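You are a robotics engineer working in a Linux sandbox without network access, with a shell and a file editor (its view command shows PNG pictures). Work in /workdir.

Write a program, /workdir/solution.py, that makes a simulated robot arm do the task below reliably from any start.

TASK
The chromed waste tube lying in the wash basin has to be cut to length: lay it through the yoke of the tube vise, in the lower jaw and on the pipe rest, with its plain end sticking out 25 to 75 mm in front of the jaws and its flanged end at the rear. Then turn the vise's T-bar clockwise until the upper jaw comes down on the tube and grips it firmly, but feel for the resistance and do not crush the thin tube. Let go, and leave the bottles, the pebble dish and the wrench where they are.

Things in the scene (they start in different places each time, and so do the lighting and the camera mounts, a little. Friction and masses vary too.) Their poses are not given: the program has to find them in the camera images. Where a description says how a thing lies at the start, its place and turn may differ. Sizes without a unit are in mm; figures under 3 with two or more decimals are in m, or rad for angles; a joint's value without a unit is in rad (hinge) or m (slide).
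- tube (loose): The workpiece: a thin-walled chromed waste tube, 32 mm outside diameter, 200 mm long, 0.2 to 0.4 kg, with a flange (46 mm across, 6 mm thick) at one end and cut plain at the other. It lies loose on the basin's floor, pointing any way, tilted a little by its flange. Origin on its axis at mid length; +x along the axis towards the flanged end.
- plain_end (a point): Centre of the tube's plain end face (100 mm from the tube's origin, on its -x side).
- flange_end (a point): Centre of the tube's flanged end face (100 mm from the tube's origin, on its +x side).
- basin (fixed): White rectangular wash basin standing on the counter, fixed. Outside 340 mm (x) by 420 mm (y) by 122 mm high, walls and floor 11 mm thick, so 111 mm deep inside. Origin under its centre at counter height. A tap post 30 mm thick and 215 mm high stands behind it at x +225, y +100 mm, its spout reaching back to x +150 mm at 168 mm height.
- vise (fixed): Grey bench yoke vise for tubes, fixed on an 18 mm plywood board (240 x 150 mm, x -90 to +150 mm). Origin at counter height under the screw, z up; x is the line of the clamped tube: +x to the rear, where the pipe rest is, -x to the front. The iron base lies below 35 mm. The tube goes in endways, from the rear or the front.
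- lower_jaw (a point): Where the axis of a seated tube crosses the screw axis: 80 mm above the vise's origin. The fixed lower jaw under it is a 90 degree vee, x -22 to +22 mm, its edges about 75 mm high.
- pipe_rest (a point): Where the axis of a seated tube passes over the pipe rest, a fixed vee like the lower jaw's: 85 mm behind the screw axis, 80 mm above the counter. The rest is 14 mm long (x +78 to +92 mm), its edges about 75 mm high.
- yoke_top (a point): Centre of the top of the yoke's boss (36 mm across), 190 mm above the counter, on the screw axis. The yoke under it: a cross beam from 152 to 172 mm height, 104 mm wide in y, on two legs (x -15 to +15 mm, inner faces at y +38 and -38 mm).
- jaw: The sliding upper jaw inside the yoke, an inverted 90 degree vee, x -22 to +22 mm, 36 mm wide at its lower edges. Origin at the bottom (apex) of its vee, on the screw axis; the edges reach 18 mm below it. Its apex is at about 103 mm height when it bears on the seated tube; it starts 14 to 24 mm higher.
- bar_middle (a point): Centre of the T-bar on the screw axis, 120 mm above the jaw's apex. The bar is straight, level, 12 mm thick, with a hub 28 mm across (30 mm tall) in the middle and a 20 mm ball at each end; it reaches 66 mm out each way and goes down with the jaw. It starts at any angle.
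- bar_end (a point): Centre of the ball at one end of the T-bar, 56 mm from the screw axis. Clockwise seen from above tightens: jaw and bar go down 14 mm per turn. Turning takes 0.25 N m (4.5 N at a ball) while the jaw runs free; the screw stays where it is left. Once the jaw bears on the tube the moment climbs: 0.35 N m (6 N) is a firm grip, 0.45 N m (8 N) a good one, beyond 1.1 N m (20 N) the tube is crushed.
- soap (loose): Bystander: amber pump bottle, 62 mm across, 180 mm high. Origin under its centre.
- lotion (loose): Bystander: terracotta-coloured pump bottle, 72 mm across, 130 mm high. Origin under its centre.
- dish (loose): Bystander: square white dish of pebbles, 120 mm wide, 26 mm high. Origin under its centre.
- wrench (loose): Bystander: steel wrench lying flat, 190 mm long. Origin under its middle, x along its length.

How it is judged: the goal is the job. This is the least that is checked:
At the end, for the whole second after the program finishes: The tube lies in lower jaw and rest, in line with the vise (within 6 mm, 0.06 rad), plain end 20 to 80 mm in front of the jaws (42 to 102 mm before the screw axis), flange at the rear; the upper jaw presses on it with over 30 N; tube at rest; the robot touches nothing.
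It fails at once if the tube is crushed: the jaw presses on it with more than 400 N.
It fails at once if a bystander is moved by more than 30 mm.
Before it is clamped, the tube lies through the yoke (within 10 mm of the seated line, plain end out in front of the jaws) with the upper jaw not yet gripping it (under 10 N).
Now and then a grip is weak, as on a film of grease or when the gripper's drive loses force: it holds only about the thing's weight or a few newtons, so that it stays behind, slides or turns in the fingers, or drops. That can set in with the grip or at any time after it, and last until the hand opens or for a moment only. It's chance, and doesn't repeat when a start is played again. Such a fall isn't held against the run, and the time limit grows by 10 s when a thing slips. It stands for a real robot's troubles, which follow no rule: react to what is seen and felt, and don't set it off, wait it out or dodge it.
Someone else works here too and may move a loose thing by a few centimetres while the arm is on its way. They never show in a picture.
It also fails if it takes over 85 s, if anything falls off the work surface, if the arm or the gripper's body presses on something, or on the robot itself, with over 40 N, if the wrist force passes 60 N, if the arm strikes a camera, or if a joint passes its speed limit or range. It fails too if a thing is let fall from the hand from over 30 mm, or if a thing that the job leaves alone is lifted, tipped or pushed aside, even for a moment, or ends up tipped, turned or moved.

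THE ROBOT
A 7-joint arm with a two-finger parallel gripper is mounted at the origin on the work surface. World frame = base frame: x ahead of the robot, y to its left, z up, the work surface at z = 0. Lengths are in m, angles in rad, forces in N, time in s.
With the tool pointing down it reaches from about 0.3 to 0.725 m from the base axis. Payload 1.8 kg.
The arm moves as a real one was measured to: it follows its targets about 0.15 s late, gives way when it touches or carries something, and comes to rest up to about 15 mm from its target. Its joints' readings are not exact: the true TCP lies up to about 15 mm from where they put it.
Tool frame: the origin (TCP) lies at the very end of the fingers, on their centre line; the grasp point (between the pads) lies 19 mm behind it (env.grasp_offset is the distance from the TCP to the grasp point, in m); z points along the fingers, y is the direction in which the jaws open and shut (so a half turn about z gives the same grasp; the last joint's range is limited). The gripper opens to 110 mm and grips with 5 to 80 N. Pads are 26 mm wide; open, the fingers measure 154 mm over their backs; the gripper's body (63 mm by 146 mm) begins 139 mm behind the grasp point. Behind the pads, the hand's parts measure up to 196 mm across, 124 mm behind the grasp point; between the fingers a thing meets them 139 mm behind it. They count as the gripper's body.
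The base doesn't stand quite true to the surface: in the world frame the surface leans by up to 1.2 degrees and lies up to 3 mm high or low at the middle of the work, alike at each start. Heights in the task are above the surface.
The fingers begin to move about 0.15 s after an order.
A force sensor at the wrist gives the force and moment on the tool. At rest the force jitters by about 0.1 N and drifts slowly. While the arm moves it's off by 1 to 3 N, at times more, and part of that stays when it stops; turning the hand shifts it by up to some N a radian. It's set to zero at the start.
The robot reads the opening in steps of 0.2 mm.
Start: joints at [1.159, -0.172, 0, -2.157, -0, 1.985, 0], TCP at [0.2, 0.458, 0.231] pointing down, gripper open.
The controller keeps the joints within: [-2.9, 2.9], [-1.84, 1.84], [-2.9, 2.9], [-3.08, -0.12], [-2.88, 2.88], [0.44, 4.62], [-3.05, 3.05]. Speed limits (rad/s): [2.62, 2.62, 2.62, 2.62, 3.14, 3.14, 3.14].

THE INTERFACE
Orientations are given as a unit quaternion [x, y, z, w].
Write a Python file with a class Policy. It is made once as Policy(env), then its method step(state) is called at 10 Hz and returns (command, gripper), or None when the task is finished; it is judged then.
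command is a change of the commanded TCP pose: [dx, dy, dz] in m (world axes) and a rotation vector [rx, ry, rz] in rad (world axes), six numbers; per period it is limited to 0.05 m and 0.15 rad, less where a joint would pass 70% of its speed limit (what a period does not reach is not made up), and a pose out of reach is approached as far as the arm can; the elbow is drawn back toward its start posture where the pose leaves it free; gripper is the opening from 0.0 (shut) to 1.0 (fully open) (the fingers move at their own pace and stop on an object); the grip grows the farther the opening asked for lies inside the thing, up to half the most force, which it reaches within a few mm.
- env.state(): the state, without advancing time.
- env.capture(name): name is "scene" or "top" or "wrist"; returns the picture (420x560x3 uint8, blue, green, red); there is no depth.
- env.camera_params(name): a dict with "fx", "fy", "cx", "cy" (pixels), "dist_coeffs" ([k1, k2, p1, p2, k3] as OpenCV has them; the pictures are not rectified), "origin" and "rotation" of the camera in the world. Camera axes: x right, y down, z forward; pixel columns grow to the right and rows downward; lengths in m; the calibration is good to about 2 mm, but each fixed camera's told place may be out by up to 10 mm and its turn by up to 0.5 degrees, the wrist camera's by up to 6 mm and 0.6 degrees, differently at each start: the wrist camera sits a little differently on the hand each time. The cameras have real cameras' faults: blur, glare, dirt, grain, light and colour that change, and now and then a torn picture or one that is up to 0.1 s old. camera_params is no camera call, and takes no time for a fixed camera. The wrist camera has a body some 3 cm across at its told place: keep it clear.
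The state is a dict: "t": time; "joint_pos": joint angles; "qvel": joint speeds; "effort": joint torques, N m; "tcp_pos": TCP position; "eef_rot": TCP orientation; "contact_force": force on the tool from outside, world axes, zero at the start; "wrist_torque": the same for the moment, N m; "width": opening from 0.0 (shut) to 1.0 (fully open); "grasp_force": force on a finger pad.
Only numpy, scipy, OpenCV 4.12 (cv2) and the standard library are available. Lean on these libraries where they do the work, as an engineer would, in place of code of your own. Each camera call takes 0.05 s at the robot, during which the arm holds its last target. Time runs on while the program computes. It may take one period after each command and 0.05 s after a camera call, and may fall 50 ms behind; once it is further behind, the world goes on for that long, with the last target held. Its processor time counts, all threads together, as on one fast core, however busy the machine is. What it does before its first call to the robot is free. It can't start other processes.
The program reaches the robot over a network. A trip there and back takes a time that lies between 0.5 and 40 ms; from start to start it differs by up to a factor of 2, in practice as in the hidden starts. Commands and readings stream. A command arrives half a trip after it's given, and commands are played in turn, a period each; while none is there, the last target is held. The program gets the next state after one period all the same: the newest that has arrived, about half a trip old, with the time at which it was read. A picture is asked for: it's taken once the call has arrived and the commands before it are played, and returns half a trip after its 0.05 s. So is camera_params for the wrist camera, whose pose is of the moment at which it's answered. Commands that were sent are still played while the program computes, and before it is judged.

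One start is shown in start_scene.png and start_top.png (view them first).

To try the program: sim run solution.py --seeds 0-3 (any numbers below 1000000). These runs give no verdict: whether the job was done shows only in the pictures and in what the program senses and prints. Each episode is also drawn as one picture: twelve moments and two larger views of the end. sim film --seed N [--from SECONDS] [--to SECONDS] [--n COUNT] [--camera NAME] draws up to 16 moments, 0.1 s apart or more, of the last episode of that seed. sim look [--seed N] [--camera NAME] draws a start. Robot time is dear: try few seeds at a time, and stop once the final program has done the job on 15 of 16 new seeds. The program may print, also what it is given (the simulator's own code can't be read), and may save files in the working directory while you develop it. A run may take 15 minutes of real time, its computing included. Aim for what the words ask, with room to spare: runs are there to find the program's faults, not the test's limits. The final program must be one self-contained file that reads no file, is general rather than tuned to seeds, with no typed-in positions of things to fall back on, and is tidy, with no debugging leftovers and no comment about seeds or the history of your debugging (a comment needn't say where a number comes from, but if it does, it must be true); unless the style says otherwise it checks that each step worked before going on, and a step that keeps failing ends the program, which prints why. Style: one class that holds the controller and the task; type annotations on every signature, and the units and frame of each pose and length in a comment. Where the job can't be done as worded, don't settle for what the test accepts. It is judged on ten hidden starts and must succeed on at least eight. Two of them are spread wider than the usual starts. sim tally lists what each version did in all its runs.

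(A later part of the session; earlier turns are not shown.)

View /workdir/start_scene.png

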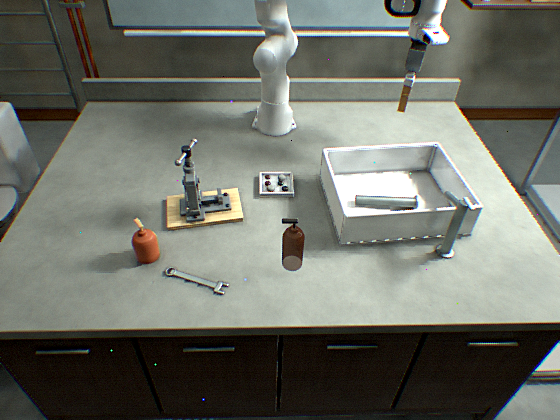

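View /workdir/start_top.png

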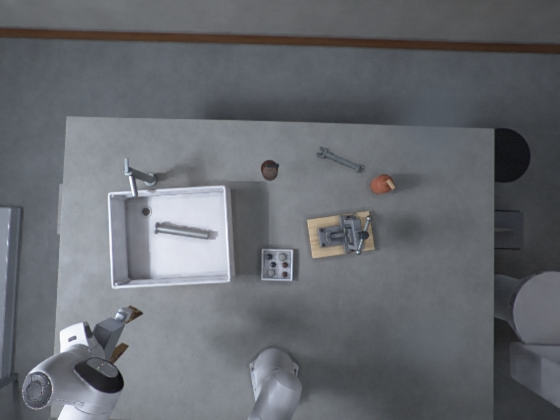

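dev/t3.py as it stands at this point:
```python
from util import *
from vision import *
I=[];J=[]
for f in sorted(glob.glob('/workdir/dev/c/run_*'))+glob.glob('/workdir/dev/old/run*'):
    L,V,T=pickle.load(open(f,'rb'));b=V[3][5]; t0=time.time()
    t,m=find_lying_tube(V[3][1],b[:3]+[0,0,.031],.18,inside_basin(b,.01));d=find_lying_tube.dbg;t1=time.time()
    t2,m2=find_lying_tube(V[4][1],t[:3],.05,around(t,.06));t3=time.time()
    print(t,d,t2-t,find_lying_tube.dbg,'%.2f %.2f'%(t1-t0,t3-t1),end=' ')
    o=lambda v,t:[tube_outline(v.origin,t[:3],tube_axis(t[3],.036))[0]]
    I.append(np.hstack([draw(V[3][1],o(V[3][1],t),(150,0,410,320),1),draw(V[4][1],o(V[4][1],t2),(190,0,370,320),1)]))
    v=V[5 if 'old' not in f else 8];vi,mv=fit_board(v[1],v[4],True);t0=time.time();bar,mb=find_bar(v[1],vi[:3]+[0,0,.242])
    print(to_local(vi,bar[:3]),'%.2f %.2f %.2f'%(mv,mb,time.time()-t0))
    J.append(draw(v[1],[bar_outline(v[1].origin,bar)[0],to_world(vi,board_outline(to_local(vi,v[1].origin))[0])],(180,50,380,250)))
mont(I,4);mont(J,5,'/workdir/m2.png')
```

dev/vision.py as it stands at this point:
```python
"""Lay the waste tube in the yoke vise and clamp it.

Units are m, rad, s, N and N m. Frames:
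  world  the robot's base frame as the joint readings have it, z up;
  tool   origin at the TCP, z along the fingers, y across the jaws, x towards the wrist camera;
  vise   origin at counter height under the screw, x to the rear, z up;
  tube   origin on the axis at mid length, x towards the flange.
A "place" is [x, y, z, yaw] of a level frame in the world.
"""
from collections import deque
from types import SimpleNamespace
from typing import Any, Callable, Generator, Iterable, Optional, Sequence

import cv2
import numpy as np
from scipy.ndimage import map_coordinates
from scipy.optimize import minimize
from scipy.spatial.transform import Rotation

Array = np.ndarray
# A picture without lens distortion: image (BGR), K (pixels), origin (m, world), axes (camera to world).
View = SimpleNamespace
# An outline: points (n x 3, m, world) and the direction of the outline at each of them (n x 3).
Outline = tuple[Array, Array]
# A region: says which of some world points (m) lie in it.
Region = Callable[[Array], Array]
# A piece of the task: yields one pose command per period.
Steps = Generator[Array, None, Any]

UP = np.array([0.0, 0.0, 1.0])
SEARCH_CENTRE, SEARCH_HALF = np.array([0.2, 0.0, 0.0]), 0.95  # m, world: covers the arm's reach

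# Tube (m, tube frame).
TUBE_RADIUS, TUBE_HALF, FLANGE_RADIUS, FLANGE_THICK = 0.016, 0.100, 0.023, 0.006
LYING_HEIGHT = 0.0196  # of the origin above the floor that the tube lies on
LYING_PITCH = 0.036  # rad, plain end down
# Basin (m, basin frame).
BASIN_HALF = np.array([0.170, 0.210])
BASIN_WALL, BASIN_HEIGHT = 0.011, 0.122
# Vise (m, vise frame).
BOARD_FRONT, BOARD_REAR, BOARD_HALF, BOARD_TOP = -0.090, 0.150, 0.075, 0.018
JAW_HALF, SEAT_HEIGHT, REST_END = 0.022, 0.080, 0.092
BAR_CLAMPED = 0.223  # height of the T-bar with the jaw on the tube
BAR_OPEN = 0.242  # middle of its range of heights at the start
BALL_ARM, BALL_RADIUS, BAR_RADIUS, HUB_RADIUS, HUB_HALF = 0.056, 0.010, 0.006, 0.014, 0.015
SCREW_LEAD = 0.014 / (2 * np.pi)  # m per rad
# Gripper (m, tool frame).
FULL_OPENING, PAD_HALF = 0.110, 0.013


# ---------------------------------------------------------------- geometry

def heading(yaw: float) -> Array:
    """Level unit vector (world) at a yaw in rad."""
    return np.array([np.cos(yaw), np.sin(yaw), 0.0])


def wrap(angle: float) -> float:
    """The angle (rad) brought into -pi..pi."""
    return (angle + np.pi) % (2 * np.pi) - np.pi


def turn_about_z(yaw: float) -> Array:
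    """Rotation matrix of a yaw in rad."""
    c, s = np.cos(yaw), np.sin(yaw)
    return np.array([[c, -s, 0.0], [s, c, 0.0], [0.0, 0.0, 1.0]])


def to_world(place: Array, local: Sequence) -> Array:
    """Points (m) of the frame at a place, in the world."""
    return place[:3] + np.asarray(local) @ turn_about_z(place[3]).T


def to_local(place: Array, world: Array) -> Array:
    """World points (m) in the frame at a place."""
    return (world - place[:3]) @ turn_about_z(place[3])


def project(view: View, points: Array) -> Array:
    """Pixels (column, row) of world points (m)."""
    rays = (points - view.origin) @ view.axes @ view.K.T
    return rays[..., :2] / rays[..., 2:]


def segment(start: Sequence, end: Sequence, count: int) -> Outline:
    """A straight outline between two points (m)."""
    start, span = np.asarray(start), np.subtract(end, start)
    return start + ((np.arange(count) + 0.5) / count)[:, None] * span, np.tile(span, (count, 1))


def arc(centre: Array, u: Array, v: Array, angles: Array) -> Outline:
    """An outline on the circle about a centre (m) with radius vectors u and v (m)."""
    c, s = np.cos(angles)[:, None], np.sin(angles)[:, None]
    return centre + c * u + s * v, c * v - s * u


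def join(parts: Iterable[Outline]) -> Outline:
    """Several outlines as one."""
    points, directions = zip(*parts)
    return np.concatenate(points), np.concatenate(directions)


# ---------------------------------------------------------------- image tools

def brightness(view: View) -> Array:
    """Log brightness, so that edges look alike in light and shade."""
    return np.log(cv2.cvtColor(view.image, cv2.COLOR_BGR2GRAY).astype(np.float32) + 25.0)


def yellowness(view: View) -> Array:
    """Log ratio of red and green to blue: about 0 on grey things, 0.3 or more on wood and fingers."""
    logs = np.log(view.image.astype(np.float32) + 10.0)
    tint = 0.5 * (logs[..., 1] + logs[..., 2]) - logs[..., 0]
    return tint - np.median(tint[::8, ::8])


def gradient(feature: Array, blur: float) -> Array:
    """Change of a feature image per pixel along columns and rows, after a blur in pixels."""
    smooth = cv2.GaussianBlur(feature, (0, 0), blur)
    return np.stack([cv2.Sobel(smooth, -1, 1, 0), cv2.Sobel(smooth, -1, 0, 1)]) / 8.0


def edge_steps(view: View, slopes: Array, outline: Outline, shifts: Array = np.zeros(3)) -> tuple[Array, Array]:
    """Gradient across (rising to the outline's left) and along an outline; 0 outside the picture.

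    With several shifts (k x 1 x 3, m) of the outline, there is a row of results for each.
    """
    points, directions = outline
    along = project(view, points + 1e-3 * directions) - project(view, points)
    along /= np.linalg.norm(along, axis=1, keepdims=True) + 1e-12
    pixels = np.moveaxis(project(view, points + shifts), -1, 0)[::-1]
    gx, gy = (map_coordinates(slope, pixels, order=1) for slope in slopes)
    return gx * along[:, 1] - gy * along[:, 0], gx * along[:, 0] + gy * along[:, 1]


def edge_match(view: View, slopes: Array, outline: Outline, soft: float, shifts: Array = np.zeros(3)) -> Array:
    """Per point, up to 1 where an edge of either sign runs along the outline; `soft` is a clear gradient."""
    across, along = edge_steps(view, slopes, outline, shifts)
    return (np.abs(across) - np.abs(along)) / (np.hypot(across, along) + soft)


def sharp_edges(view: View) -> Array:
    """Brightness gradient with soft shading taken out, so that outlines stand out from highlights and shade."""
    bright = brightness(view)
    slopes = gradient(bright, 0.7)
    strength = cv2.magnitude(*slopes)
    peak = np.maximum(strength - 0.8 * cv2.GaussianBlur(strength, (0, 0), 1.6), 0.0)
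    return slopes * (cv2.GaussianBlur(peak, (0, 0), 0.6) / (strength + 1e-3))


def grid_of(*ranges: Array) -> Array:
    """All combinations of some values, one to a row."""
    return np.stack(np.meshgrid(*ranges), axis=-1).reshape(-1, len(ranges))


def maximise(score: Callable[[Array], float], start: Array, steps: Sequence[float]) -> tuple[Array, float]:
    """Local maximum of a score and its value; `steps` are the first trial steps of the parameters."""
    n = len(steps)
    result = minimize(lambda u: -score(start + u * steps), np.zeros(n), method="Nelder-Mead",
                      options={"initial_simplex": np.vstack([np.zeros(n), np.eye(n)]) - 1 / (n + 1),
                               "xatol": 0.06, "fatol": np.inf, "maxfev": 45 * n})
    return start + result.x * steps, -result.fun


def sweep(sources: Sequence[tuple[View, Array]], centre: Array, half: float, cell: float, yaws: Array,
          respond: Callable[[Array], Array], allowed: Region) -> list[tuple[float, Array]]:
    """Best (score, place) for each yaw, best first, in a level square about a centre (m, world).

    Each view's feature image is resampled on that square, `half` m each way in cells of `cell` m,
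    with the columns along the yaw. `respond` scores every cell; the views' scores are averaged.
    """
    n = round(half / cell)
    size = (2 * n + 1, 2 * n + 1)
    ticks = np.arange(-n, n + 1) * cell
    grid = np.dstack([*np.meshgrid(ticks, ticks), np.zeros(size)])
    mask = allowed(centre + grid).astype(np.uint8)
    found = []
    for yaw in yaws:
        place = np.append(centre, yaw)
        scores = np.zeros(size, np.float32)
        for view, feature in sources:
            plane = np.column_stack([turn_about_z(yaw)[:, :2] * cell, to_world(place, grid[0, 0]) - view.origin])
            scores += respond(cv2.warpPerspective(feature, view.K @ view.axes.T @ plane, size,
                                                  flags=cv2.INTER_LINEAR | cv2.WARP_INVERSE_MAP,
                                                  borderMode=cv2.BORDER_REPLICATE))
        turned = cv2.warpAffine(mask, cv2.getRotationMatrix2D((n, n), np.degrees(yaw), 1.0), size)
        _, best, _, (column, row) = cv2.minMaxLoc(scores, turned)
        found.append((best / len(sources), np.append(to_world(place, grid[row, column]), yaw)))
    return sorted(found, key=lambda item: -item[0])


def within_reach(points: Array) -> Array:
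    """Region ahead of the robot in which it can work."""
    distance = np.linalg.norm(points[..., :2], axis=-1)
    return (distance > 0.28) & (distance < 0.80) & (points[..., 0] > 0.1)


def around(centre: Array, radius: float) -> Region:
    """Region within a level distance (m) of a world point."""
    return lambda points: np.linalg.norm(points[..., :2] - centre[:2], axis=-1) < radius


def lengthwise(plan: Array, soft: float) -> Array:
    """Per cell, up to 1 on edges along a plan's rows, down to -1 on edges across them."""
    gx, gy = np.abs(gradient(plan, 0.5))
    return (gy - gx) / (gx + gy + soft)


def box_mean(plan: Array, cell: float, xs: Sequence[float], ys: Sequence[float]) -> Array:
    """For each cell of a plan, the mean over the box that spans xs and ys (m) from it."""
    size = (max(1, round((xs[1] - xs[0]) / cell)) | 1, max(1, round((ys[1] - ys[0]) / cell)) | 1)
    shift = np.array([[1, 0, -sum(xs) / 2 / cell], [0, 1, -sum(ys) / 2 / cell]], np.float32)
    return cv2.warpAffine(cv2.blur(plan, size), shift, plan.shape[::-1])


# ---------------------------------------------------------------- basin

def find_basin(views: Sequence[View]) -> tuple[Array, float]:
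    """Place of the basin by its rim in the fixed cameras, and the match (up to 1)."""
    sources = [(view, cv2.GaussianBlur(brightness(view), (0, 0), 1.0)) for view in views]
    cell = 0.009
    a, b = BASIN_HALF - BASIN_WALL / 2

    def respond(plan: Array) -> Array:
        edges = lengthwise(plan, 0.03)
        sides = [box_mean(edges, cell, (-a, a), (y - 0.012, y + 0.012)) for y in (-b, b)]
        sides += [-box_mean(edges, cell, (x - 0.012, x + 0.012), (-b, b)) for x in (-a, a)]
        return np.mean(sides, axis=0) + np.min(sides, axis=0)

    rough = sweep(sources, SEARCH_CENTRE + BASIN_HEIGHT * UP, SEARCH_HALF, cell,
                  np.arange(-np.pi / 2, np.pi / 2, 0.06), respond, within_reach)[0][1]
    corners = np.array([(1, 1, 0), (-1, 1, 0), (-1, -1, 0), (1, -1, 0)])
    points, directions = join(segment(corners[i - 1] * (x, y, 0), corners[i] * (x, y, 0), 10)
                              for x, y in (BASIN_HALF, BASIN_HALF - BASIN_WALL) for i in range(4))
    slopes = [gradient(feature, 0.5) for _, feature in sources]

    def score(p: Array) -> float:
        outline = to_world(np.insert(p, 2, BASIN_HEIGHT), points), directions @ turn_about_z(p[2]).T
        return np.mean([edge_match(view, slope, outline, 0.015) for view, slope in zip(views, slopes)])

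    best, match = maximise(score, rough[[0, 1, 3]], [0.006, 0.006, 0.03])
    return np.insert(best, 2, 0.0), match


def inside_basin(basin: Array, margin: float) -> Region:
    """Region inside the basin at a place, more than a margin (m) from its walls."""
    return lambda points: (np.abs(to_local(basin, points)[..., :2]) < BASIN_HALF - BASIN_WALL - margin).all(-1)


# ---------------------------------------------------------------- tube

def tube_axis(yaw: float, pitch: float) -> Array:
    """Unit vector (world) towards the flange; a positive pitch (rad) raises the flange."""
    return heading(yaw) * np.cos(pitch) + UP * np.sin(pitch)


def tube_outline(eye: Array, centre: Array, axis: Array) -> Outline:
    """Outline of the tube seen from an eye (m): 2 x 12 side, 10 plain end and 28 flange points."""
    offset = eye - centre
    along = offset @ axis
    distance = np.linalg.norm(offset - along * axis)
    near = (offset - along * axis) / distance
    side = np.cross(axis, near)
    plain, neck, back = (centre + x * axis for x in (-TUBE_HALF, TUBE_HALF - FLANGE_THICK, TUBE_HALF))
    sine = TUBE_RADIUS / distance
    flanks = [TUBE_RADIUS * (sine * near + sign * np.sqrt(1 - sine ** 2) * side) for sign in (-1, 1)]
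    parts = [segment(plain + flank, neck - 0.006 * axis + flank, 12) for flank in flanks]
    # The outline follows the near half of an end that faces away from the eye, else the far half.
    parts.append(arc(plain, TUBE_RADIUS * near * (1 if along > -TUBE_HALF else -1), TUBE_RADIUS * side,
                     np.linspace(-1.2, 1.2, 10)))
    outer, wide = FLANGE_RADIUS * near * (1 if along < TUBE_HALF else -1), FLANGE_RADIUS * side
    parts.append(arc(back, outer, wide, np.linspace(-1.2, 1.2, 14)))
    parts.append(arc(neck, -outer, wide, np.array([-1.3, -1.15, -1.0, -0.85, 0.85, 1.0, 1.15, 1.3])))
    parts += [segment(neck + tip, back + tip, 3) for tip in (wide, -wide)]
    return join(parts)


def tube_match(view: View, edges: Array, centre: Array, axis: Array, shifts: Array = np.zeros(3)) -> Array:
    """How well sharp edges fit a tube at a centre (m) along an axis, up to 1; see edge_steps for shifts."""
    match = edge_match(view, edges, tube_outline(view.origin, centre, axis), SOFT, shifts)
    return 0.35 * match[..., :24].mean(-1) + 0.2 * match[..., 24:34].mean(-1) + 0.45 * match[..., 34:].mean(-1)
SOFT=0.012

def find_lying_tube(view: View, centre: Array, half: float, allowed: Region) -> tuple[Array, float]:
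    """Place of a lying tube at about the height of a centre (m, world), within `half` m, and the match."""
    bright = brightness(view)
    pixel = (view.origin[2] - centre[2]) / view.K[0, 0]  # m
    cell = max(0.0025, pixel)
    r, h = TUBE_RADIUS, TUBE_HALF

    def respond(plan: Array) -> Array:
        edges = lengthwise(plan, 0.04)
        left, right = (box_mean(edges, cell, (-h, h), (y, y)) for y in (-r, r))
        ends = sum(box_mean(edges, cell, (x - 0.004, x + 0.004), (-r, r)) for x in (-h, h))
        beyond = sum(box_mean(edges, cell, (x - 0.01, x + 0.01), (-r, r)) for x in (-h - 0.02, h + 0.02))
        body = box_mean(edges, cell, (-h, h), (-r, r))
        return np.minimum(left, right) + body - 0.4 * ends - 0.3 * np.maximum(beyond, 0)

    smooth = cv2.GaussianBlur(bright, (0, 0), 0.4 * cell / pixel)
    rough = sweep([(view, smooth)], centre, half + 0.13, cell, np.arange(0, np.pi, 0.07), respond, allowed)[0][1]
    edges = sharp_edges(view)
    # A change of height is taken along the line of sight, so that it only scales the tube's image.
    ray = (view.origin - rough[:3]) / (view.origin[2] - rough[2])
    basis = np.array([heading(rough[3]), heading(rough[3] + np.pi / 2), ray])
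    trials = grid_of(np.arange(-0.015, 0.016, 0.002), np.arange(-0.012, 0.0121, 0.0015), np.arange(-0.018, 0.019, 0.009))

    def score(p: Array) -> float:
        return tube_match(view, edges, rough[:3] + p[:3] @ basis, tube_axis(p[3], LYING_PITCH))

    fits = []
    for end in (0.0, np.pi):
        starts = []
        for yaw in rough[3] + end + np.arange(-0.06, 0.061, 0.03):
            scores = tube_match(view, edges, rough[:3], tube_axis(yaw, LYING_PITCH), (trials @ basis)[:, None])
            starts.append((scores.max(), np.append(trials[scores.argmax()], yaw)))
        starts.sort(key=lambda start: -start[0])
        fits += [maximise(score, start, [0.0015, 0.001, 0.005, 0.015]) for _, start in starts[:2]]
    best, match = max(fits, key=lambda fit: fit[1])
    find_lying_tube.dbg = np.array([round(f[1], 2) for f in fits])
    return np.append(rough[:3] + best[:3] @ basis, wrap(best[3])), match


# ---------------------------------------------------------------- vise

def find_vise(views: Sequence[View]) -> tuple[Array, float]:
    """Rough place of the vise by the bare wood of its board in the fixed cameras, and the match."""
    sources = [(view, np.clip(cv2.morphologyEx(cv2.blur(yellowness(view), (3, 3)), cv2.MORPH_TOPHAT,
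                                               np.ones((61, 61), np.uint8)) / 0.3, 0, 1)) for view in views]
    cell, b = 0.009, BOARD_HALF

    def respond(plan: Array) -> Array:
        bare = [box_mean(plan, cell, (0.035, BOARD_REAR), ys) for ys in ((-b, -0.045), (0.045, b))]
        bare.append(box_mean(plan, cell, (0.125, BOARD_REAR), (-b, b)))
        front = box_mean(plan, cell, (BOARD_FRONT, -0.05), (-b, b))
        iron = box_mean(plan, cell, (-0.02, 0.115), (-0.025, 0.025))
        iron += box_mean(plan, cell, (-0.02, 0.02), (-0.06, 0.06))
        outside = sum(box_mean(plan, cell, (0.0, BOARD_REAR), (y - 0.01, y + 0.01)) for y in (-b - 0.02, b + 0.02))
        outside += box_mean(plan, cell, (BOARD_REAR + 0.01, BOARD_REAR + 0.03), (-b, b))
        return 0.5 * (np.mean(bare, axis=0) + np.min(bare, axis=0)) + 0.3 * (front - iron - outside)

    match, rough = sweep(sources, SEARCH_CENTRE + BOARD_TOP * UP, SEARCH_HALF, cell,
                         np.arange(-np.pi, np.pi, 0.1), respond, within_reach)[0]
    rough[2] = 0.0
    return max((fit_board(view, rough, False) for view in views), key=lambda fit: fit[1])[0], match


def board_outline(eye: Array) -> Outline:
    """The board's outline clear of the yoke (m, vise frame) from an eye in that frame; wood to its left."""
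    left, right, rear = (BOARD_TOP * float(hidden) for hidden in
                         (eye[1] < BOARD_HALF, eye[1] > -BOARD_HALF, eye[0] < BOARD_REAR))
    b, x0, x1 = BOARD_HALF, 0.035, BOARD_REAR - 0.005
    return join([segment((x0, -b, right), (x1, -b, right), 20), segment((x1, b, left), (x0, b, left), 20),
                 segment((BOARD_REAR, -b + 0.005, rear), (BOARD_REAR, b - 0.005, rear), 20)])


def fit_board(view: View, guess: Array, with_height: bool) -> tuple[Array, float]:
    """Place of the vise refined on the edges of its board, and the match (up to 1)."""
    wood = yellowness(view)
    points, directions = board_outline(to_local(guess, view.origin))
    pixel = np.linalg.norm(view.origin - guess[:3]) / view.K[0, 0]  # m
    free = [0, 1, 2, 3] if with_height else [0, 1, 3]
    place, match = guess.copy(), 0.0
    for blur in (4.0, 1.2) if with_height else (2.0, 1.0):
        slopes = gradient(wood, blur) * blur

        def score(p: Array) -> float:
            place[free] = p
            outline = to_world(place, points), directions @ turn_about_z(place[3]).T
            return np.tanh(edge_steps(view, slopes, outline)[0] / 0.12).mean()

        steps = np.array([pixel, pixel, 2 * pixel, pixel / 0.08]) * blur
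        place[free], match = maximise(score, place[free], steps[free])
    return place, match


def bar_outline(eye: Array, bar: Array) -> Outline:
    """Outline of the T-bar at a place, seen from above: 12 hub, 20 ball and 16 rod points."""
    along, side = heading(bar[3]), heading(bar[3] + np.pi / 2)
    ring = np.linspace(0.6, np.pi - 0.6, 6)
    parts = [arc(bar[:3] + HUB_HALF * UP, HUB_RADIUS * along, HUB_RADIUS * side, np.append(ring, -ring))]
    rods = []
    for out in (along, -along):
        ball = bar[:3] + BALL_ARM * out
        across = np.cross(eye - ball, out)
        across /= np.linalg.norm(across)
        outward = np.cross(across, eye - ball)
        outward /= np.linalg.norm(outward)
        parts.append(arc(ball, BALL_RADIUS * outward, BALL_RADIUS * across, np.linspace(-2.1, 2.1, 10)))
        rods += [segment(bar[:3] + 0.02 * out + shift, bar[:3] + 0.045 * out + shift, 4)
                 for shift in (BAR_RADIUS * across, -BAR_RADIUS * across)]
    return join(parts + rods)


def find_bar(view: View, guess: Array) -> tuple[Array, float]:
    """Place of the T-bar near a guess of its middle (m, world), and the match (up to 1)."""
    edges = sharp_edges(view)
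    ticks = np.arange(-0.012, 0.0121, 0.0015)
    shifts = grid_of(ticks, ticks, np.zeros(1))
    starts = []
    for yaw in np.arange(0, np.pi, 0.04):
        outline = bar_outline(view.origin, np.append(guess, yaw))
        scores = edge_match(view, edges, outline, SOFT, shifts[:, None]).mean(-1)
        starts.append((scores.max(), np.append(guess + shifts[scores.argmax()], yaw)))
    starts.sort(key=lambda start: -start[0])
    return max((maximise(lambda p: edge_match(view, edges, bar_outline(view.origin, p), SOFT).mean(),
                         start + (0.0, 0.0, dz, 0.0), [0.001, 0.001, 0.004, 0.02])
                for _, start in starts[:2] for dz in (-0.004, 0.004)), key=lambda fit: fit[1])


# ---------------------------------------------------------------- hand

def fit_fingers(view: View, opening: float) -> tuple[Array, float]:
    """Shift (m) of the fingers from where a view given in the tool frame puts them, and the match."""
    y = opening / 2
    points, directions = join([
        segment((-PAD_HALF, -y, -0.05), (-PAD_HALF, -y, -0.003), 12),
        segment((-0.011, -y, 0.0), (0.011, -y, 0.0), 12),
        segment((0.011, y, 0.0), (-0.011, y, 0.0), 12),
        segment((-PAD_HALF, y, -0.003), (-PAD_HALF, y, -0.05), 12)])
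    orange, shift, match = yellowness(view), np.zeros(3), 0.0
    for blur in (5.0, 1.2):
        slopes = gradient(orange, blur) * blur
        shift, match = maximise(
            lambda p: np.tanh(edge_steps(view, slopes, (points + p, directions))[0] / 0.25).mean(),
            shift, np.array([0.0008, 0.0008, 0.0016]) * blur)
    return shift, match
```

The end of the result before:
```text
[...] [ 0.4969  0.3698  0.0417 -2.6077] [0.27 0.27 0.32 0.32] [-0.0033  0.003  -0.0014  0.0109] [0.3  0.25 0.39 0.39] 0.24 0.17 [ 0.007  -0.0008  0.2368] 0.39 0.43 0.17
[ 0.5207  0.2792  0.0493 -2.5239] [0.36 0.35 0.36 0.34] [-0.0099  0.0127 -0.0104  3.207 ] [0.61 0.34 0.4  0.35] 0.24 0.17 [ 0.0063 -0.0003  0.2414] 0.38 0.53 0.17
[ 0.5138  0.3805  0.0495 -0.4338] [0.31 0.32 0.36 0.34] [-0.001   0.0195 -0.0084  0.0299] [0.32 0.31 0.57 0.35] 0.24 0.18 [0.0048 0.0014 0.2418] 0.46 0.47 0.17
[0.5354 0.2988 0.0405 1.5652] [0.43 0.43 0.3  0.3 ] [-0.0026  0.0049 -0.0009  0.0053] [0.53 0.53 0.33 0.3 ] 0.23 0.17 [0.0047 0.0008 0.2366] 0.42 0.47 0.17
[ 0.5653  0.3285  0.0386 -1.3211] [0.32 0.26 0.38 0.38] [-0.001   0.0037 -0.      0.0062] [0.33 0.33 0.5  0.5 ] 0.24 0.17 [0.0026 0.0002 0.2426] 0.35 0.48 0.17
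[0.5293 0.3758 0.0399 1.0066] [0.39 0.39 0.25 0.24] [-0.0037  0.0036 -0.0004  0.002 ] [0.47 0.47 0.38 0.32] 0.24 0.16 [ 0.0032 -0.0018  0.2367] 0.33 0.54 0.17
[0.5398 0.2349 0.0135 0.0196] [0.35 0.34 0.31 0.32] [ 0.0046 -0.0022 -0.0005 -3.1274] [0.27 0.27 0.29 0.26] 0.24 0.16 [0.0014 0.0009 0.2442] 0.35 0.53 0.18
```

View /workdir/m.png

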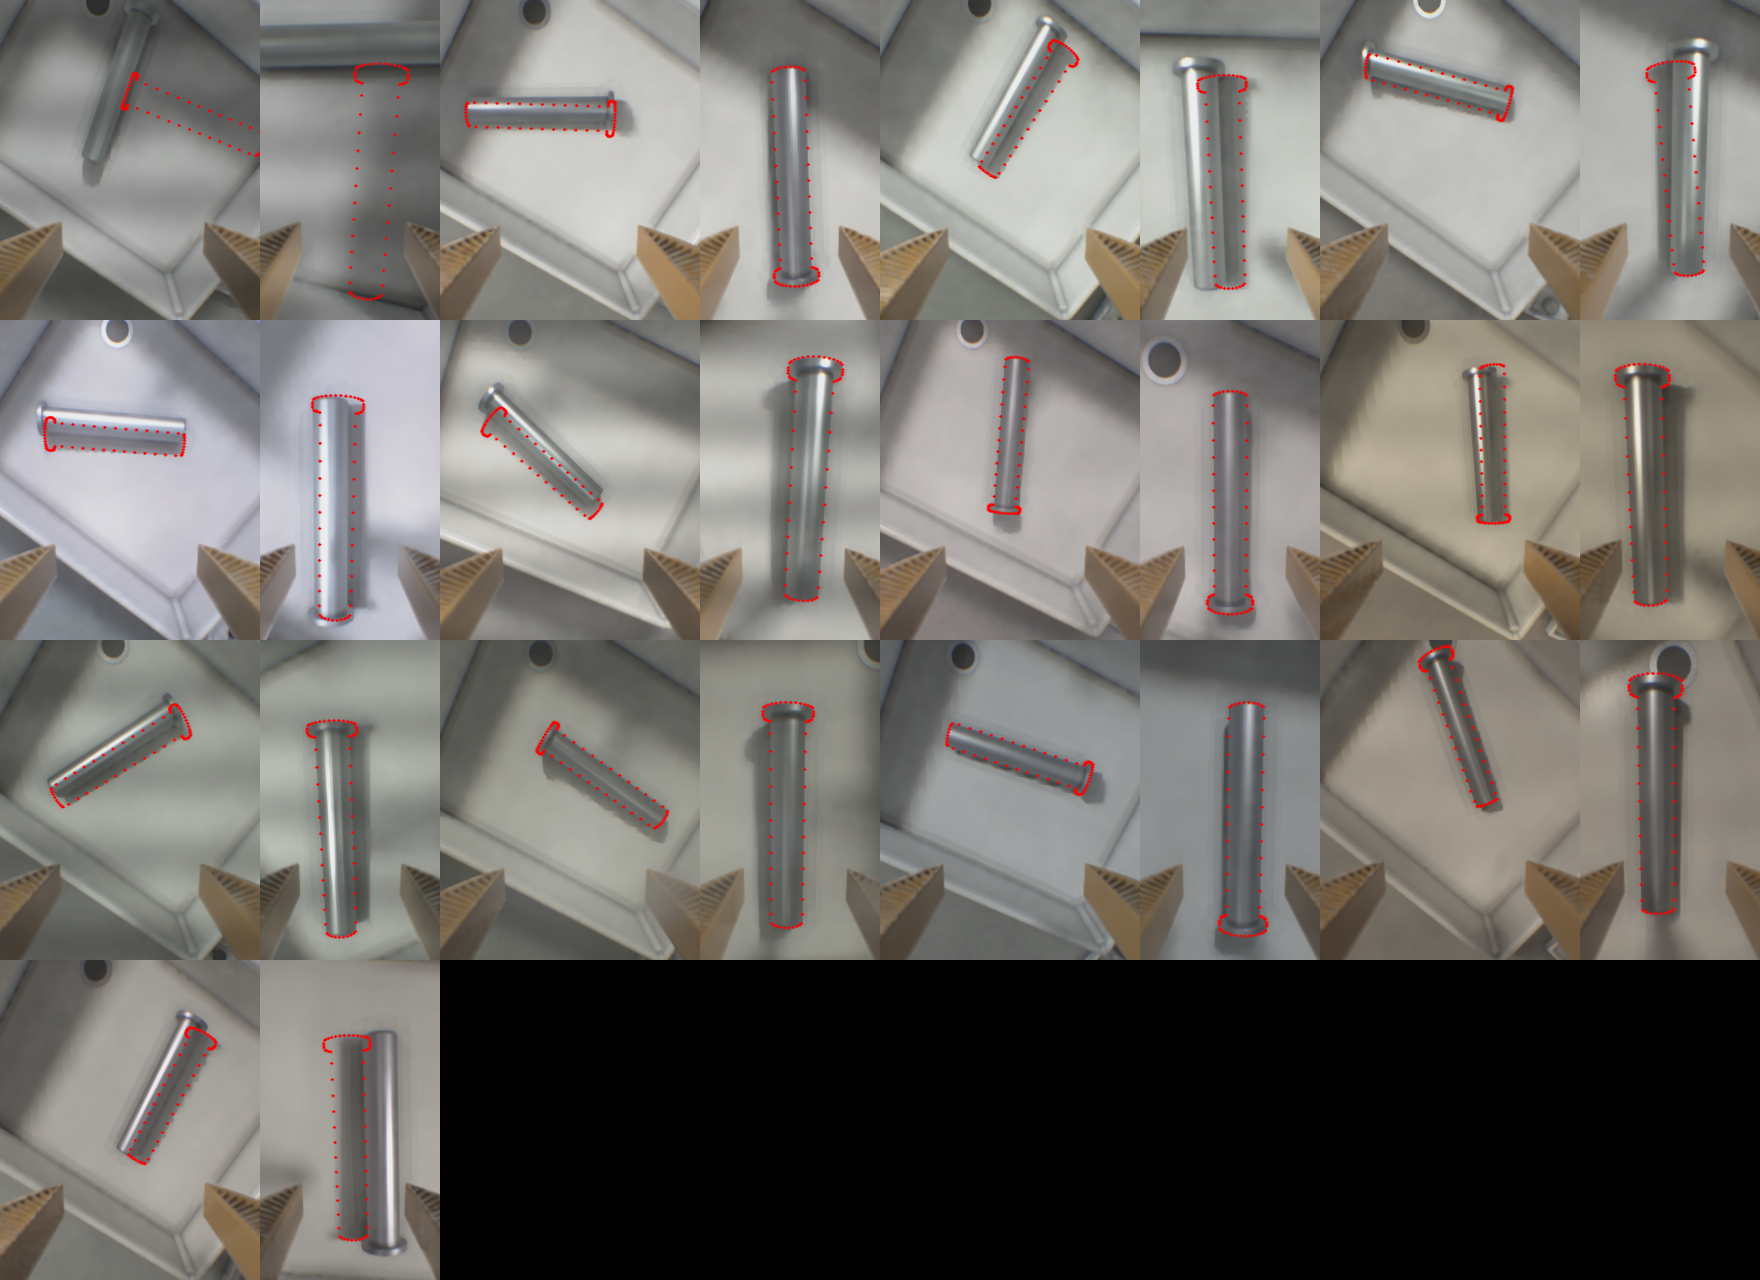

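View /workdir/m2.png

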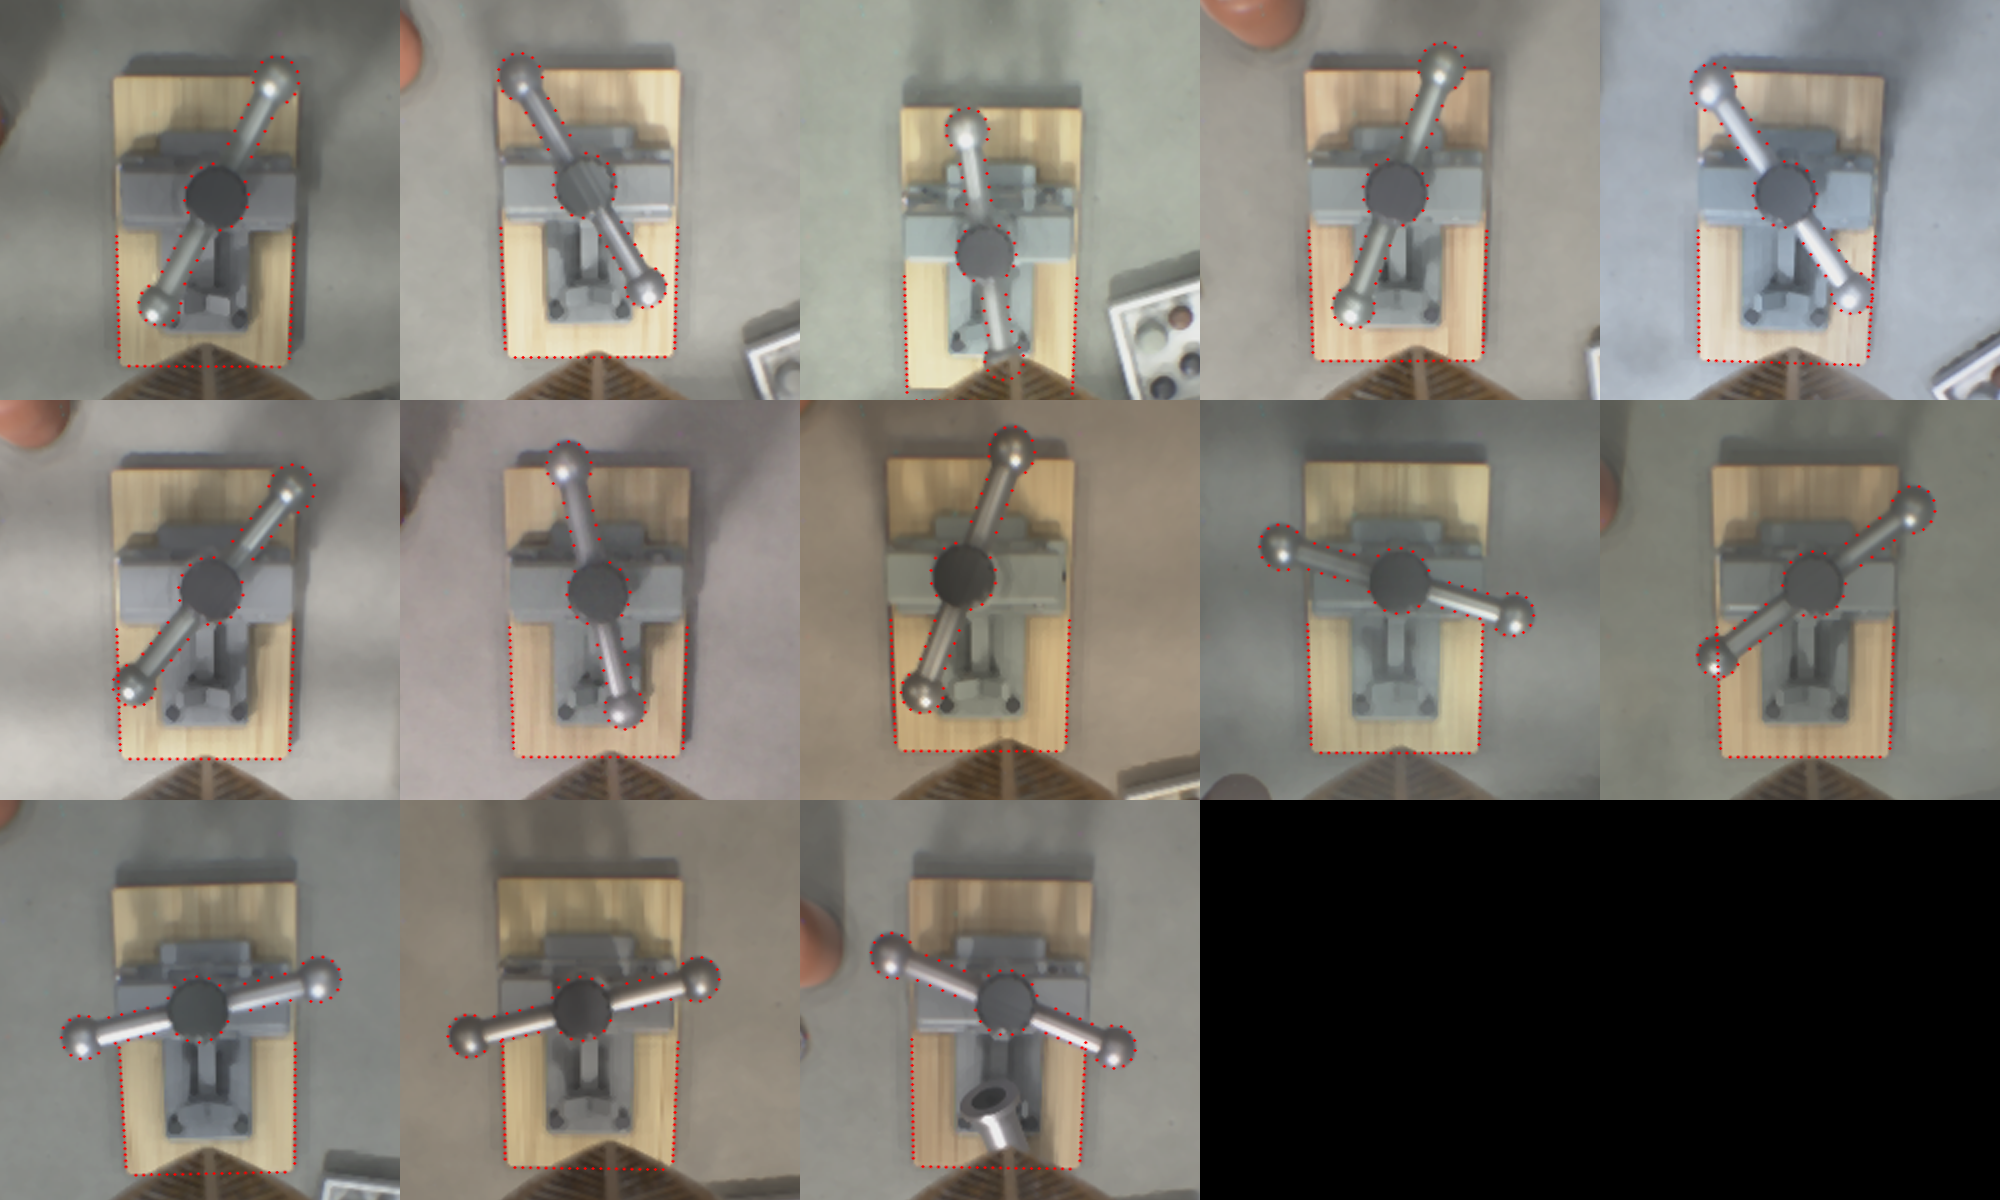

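```bash
cd /workdir; python3 - <<'E'
s=open('dev/vision.py').read()
a=s.index('def find_lying_tube('); b=s.index('# ---------------------------------------------------------------- vise')
s=s[:a]+'''def rough_tubes(view: View, centre: Array, half: float, allowed: Region, count: int) -> list[Array]:
    """Likeliest places of a tube at the height of a centre (m, world), within `half` m; either end first."""
    pixel = (view.origin[2] - centre[2]) / view.K[0, 0]  # m
    cell = max(0.003, pixel)
    r, h = TUBE_RADIUS, TUBE_HALF

    def respond(plan: Array) -> Array:
        edges = lengthwise(plan, 0.04)
        halves = [box_mean(edges, cell, xs, (-r - 0.004, r + 0.004)) for xs in ((-h, 0.0), (0.0, h))]
        beyond = sum(box_mean(edges, cell, (x - 0.015, x + 0.015), (-r, r)) for x in (-h - 0.025, h + 0.025))
        return np.mean(halves, axis=0) + np.min(halves, axis=0) - 0.5 * np.maximum(beyond, 0)

    smooth = cv2.GaussianBlur(brightness(view), (0, 0), 0.4 * cell / pixel)
    places: list[Array] = []
    for _, place in sweep([(view, smooth)], centre, half + 0.14, cell, np.arange(0, np.pi, 0.07), respond, allowed):
        if all(np.linalg.norm(place[:2] - other[:2]) > 0.05 or abs(np.sin(place[3] - other[3])) > 0.3
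               for other in places):
            places.append(place)
    return places[:count]


def fit_lying_tube(view: View, edges: Array, rough: Array) -> tuple[Array, float]:
    """Place of a lying tube whose ends are each within 35 mm of those at a rough place, and the match."""
    points, directions = tube_outline(view.origin, rough[:3], tube_axis(rough[3], LYING_PITCH))
    ticks = np.arange(-0.035, 0.0351, 0.00125)
    shifts = grid_of(ticks, ticks, np.zeros(1))
    ends = []
    for part, x in ((slice(24, 34), -TUBE_HALF), (slice(34, None), TUBE_HALF)):
        scores = edge_match(view, edges, (points[part], directions[part]), SOFT, shifts[:, None]).mean(-1)
        table = scores.reshape(len(ticks), -1)
        peaks = np.flatnonzero(table == cv2.dilate(table, np.ones((3, 3))))
        ends.append(to_world(rough, [x, 0.0, 0.0]) + shifts[peaks[np.argsort(-scores[peaks])[:10]]])

    def score(place: Array) -> float:
        return tube_match(view, edges, place[:3], tube_axis(place[3], LYING_PITCH))

    starts = [rough]
    for plain, flange in product(*ends):
        # A tube that looks longer than it is lies nearer to the camera.
        scale = 2 * TUBE_HALF / np.linalg.norm(flange - plain)
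        if abs(scale - 1) * (view.origin[2] - rough[2]) < 0.03:
            middle = view.origin + scale * ((plain + flange) / 2 - view.origin)
            starts.append(np.append(middle, np.arctan2(*(flange - plain)[1::-1])))
    starts.sort(key=score, reverse=True)
    return max((maximise(score, start, [0.001, 0.001, 0.004, 0.01]) for start in starts[:2]), key=lambda fit: fit[1])


def find_lying_tube(view: View, centre: Array, half: float, allowed: Region) -> tuple[Array, float]:
    """Place of a lying tube at about the height of a centre (m, world), within `half` m, and the match."""
    edges = sharp_edges(view)
    fits = []
    for rough in rough_tubes(view, centre, half, allowed, 3):
        fits += [fit_lying_tube(view, edges, rough + (0.0, 0.0, 0.0, turn)) for turn in (0.0, np.pi)]
        if max(match for _, match in fits) > 0.38:
            break
    find_lying_tube.dbg = np.array([round(f[1], 2) for f in fits])
    return max(fits, key=lambda fit: fit[1])


'''+s[b:]
s=s.replace('from types import','from itertools import product\nfrom types import')
open('dev/vision.py','w').write(s)
E
python3 dev/t3.py
```

View /workdir/m.png

```text
[0.5101 0.3621 0.0397 0.206 ] [0.41 0.32] [-0.0009  0.003  -0.0024  0.0026] [0.49 0.32] 0.16 0.14 [0.0034 0.0018 0.24  ] 0.36 0.40 0.17
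[ 0.4861  0.3181  0.0449 -1.0221] [0.27 0.31 0.15 0.15 0.06 0.08] [ 0.0002  0.004  -0.0057 -0.0392] [0.33 0.41] 0.35 0.14 [0.0055 0.0016 0.2348] 0.29 0.54 0.17
[0.5385 0.3022 0.0472 0.0063] [0.4  0.31] [-0.0025  0.011  -0.0066 -0.0308] [0.56 0.36] 0.16 0.13 [-0.007  -0.0007  0.2339] 0.29 0.36 0.19
[0.5563 0.3333 0.0387 1.8374] [0.46 0.36] [-0.0052  0.0052 -0.0002 -0.0047] [0.55 0.35] 0.17 0.13 [ 0.0061 -0.0009  0.2432] 0.35 0.49 0.17
[0.4996 0.3331 0.0391 2.0368] [0.47 0.37] [-0.0042  0.0084  0.0001  0.0092] [0.55 0.33] 0.17 0.14 [0.0036 0.0018 0.2379] 0.29 0.44 0.17
[0.4645 0.3828 0.0381 1.4387] [0.42 0.28] [-0.0034  0.0034  0.0012  0.0006] [0.56 0.29] 0.17 0.13 [ 0.0048 -0.0012  0.243 ] 0.36 0.47 0.17
[ 0.4969  0.3699  0.0408 -2.6061] [0.27 0.32 0.13 0.19 0.18 0.19] [-0.0032  0.003  -0.0005  0.0092] [0.25 0.39] 0.33 0.12 [ 0.007  -0.0008  0.2368] 0.39 0.43 0.17
[0.5127 0.2875 0.0421 0.6789] [0.45 0.38] [-0.0019  0.0044 -0.0031  0.0043] [0.61 0.4 ] 0.16 0.13 [ 0.0063 -0.0003  0.2414] 0.38 0.53 0.17
[ 0.5203  0.3954  0.044  -0.4156] [0.32 0.5 ] [-0.0076  0.0046 -0.003   0.0113] [0.31 0.57] 0.16 0.13 [0.0048 0.0014 0.2418] 0.46 0.47 0.16
[0.5356 0.2989 0.0399 1.5678] [0.06 0.1  0.43 0.29] [-0.0028  0.0047 -0.0002  0.0025] [0.53 0.3 ] 0.23 0.12 [0.0047 0.0008 0.2366] 0.42 0.47 0.17
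[ 0.5654  0.3285  0.0386 -1.3211] [0.3  0.38 0.1  0.14 0.14 0.19] [-0.0011  0.0037  0.      0.0054] [0.26 0.5 ] 0.36 0.12 [0.0026 0.0002 0.2426] 0.35 0.48 0.16
[0.5293 0.3757 0.04   1.0066] [0.39 0.26] [-0.0037  0.0036 -0.0004  0.0018] [0.47 0.38] 0.15 0.13 [ 0.0032 -0.0018  0.2367] 0.33 0.54 0.17
[0.5435 0.2588 0.0426 0.029 ] [0.48 0.41] [ 0.0018  0.0046 -0.0028  0.0045] [0.63 0.37] 0.16 0.12 [0.0014 0.0009 0.2442] 0.35 0.53 0.17
```

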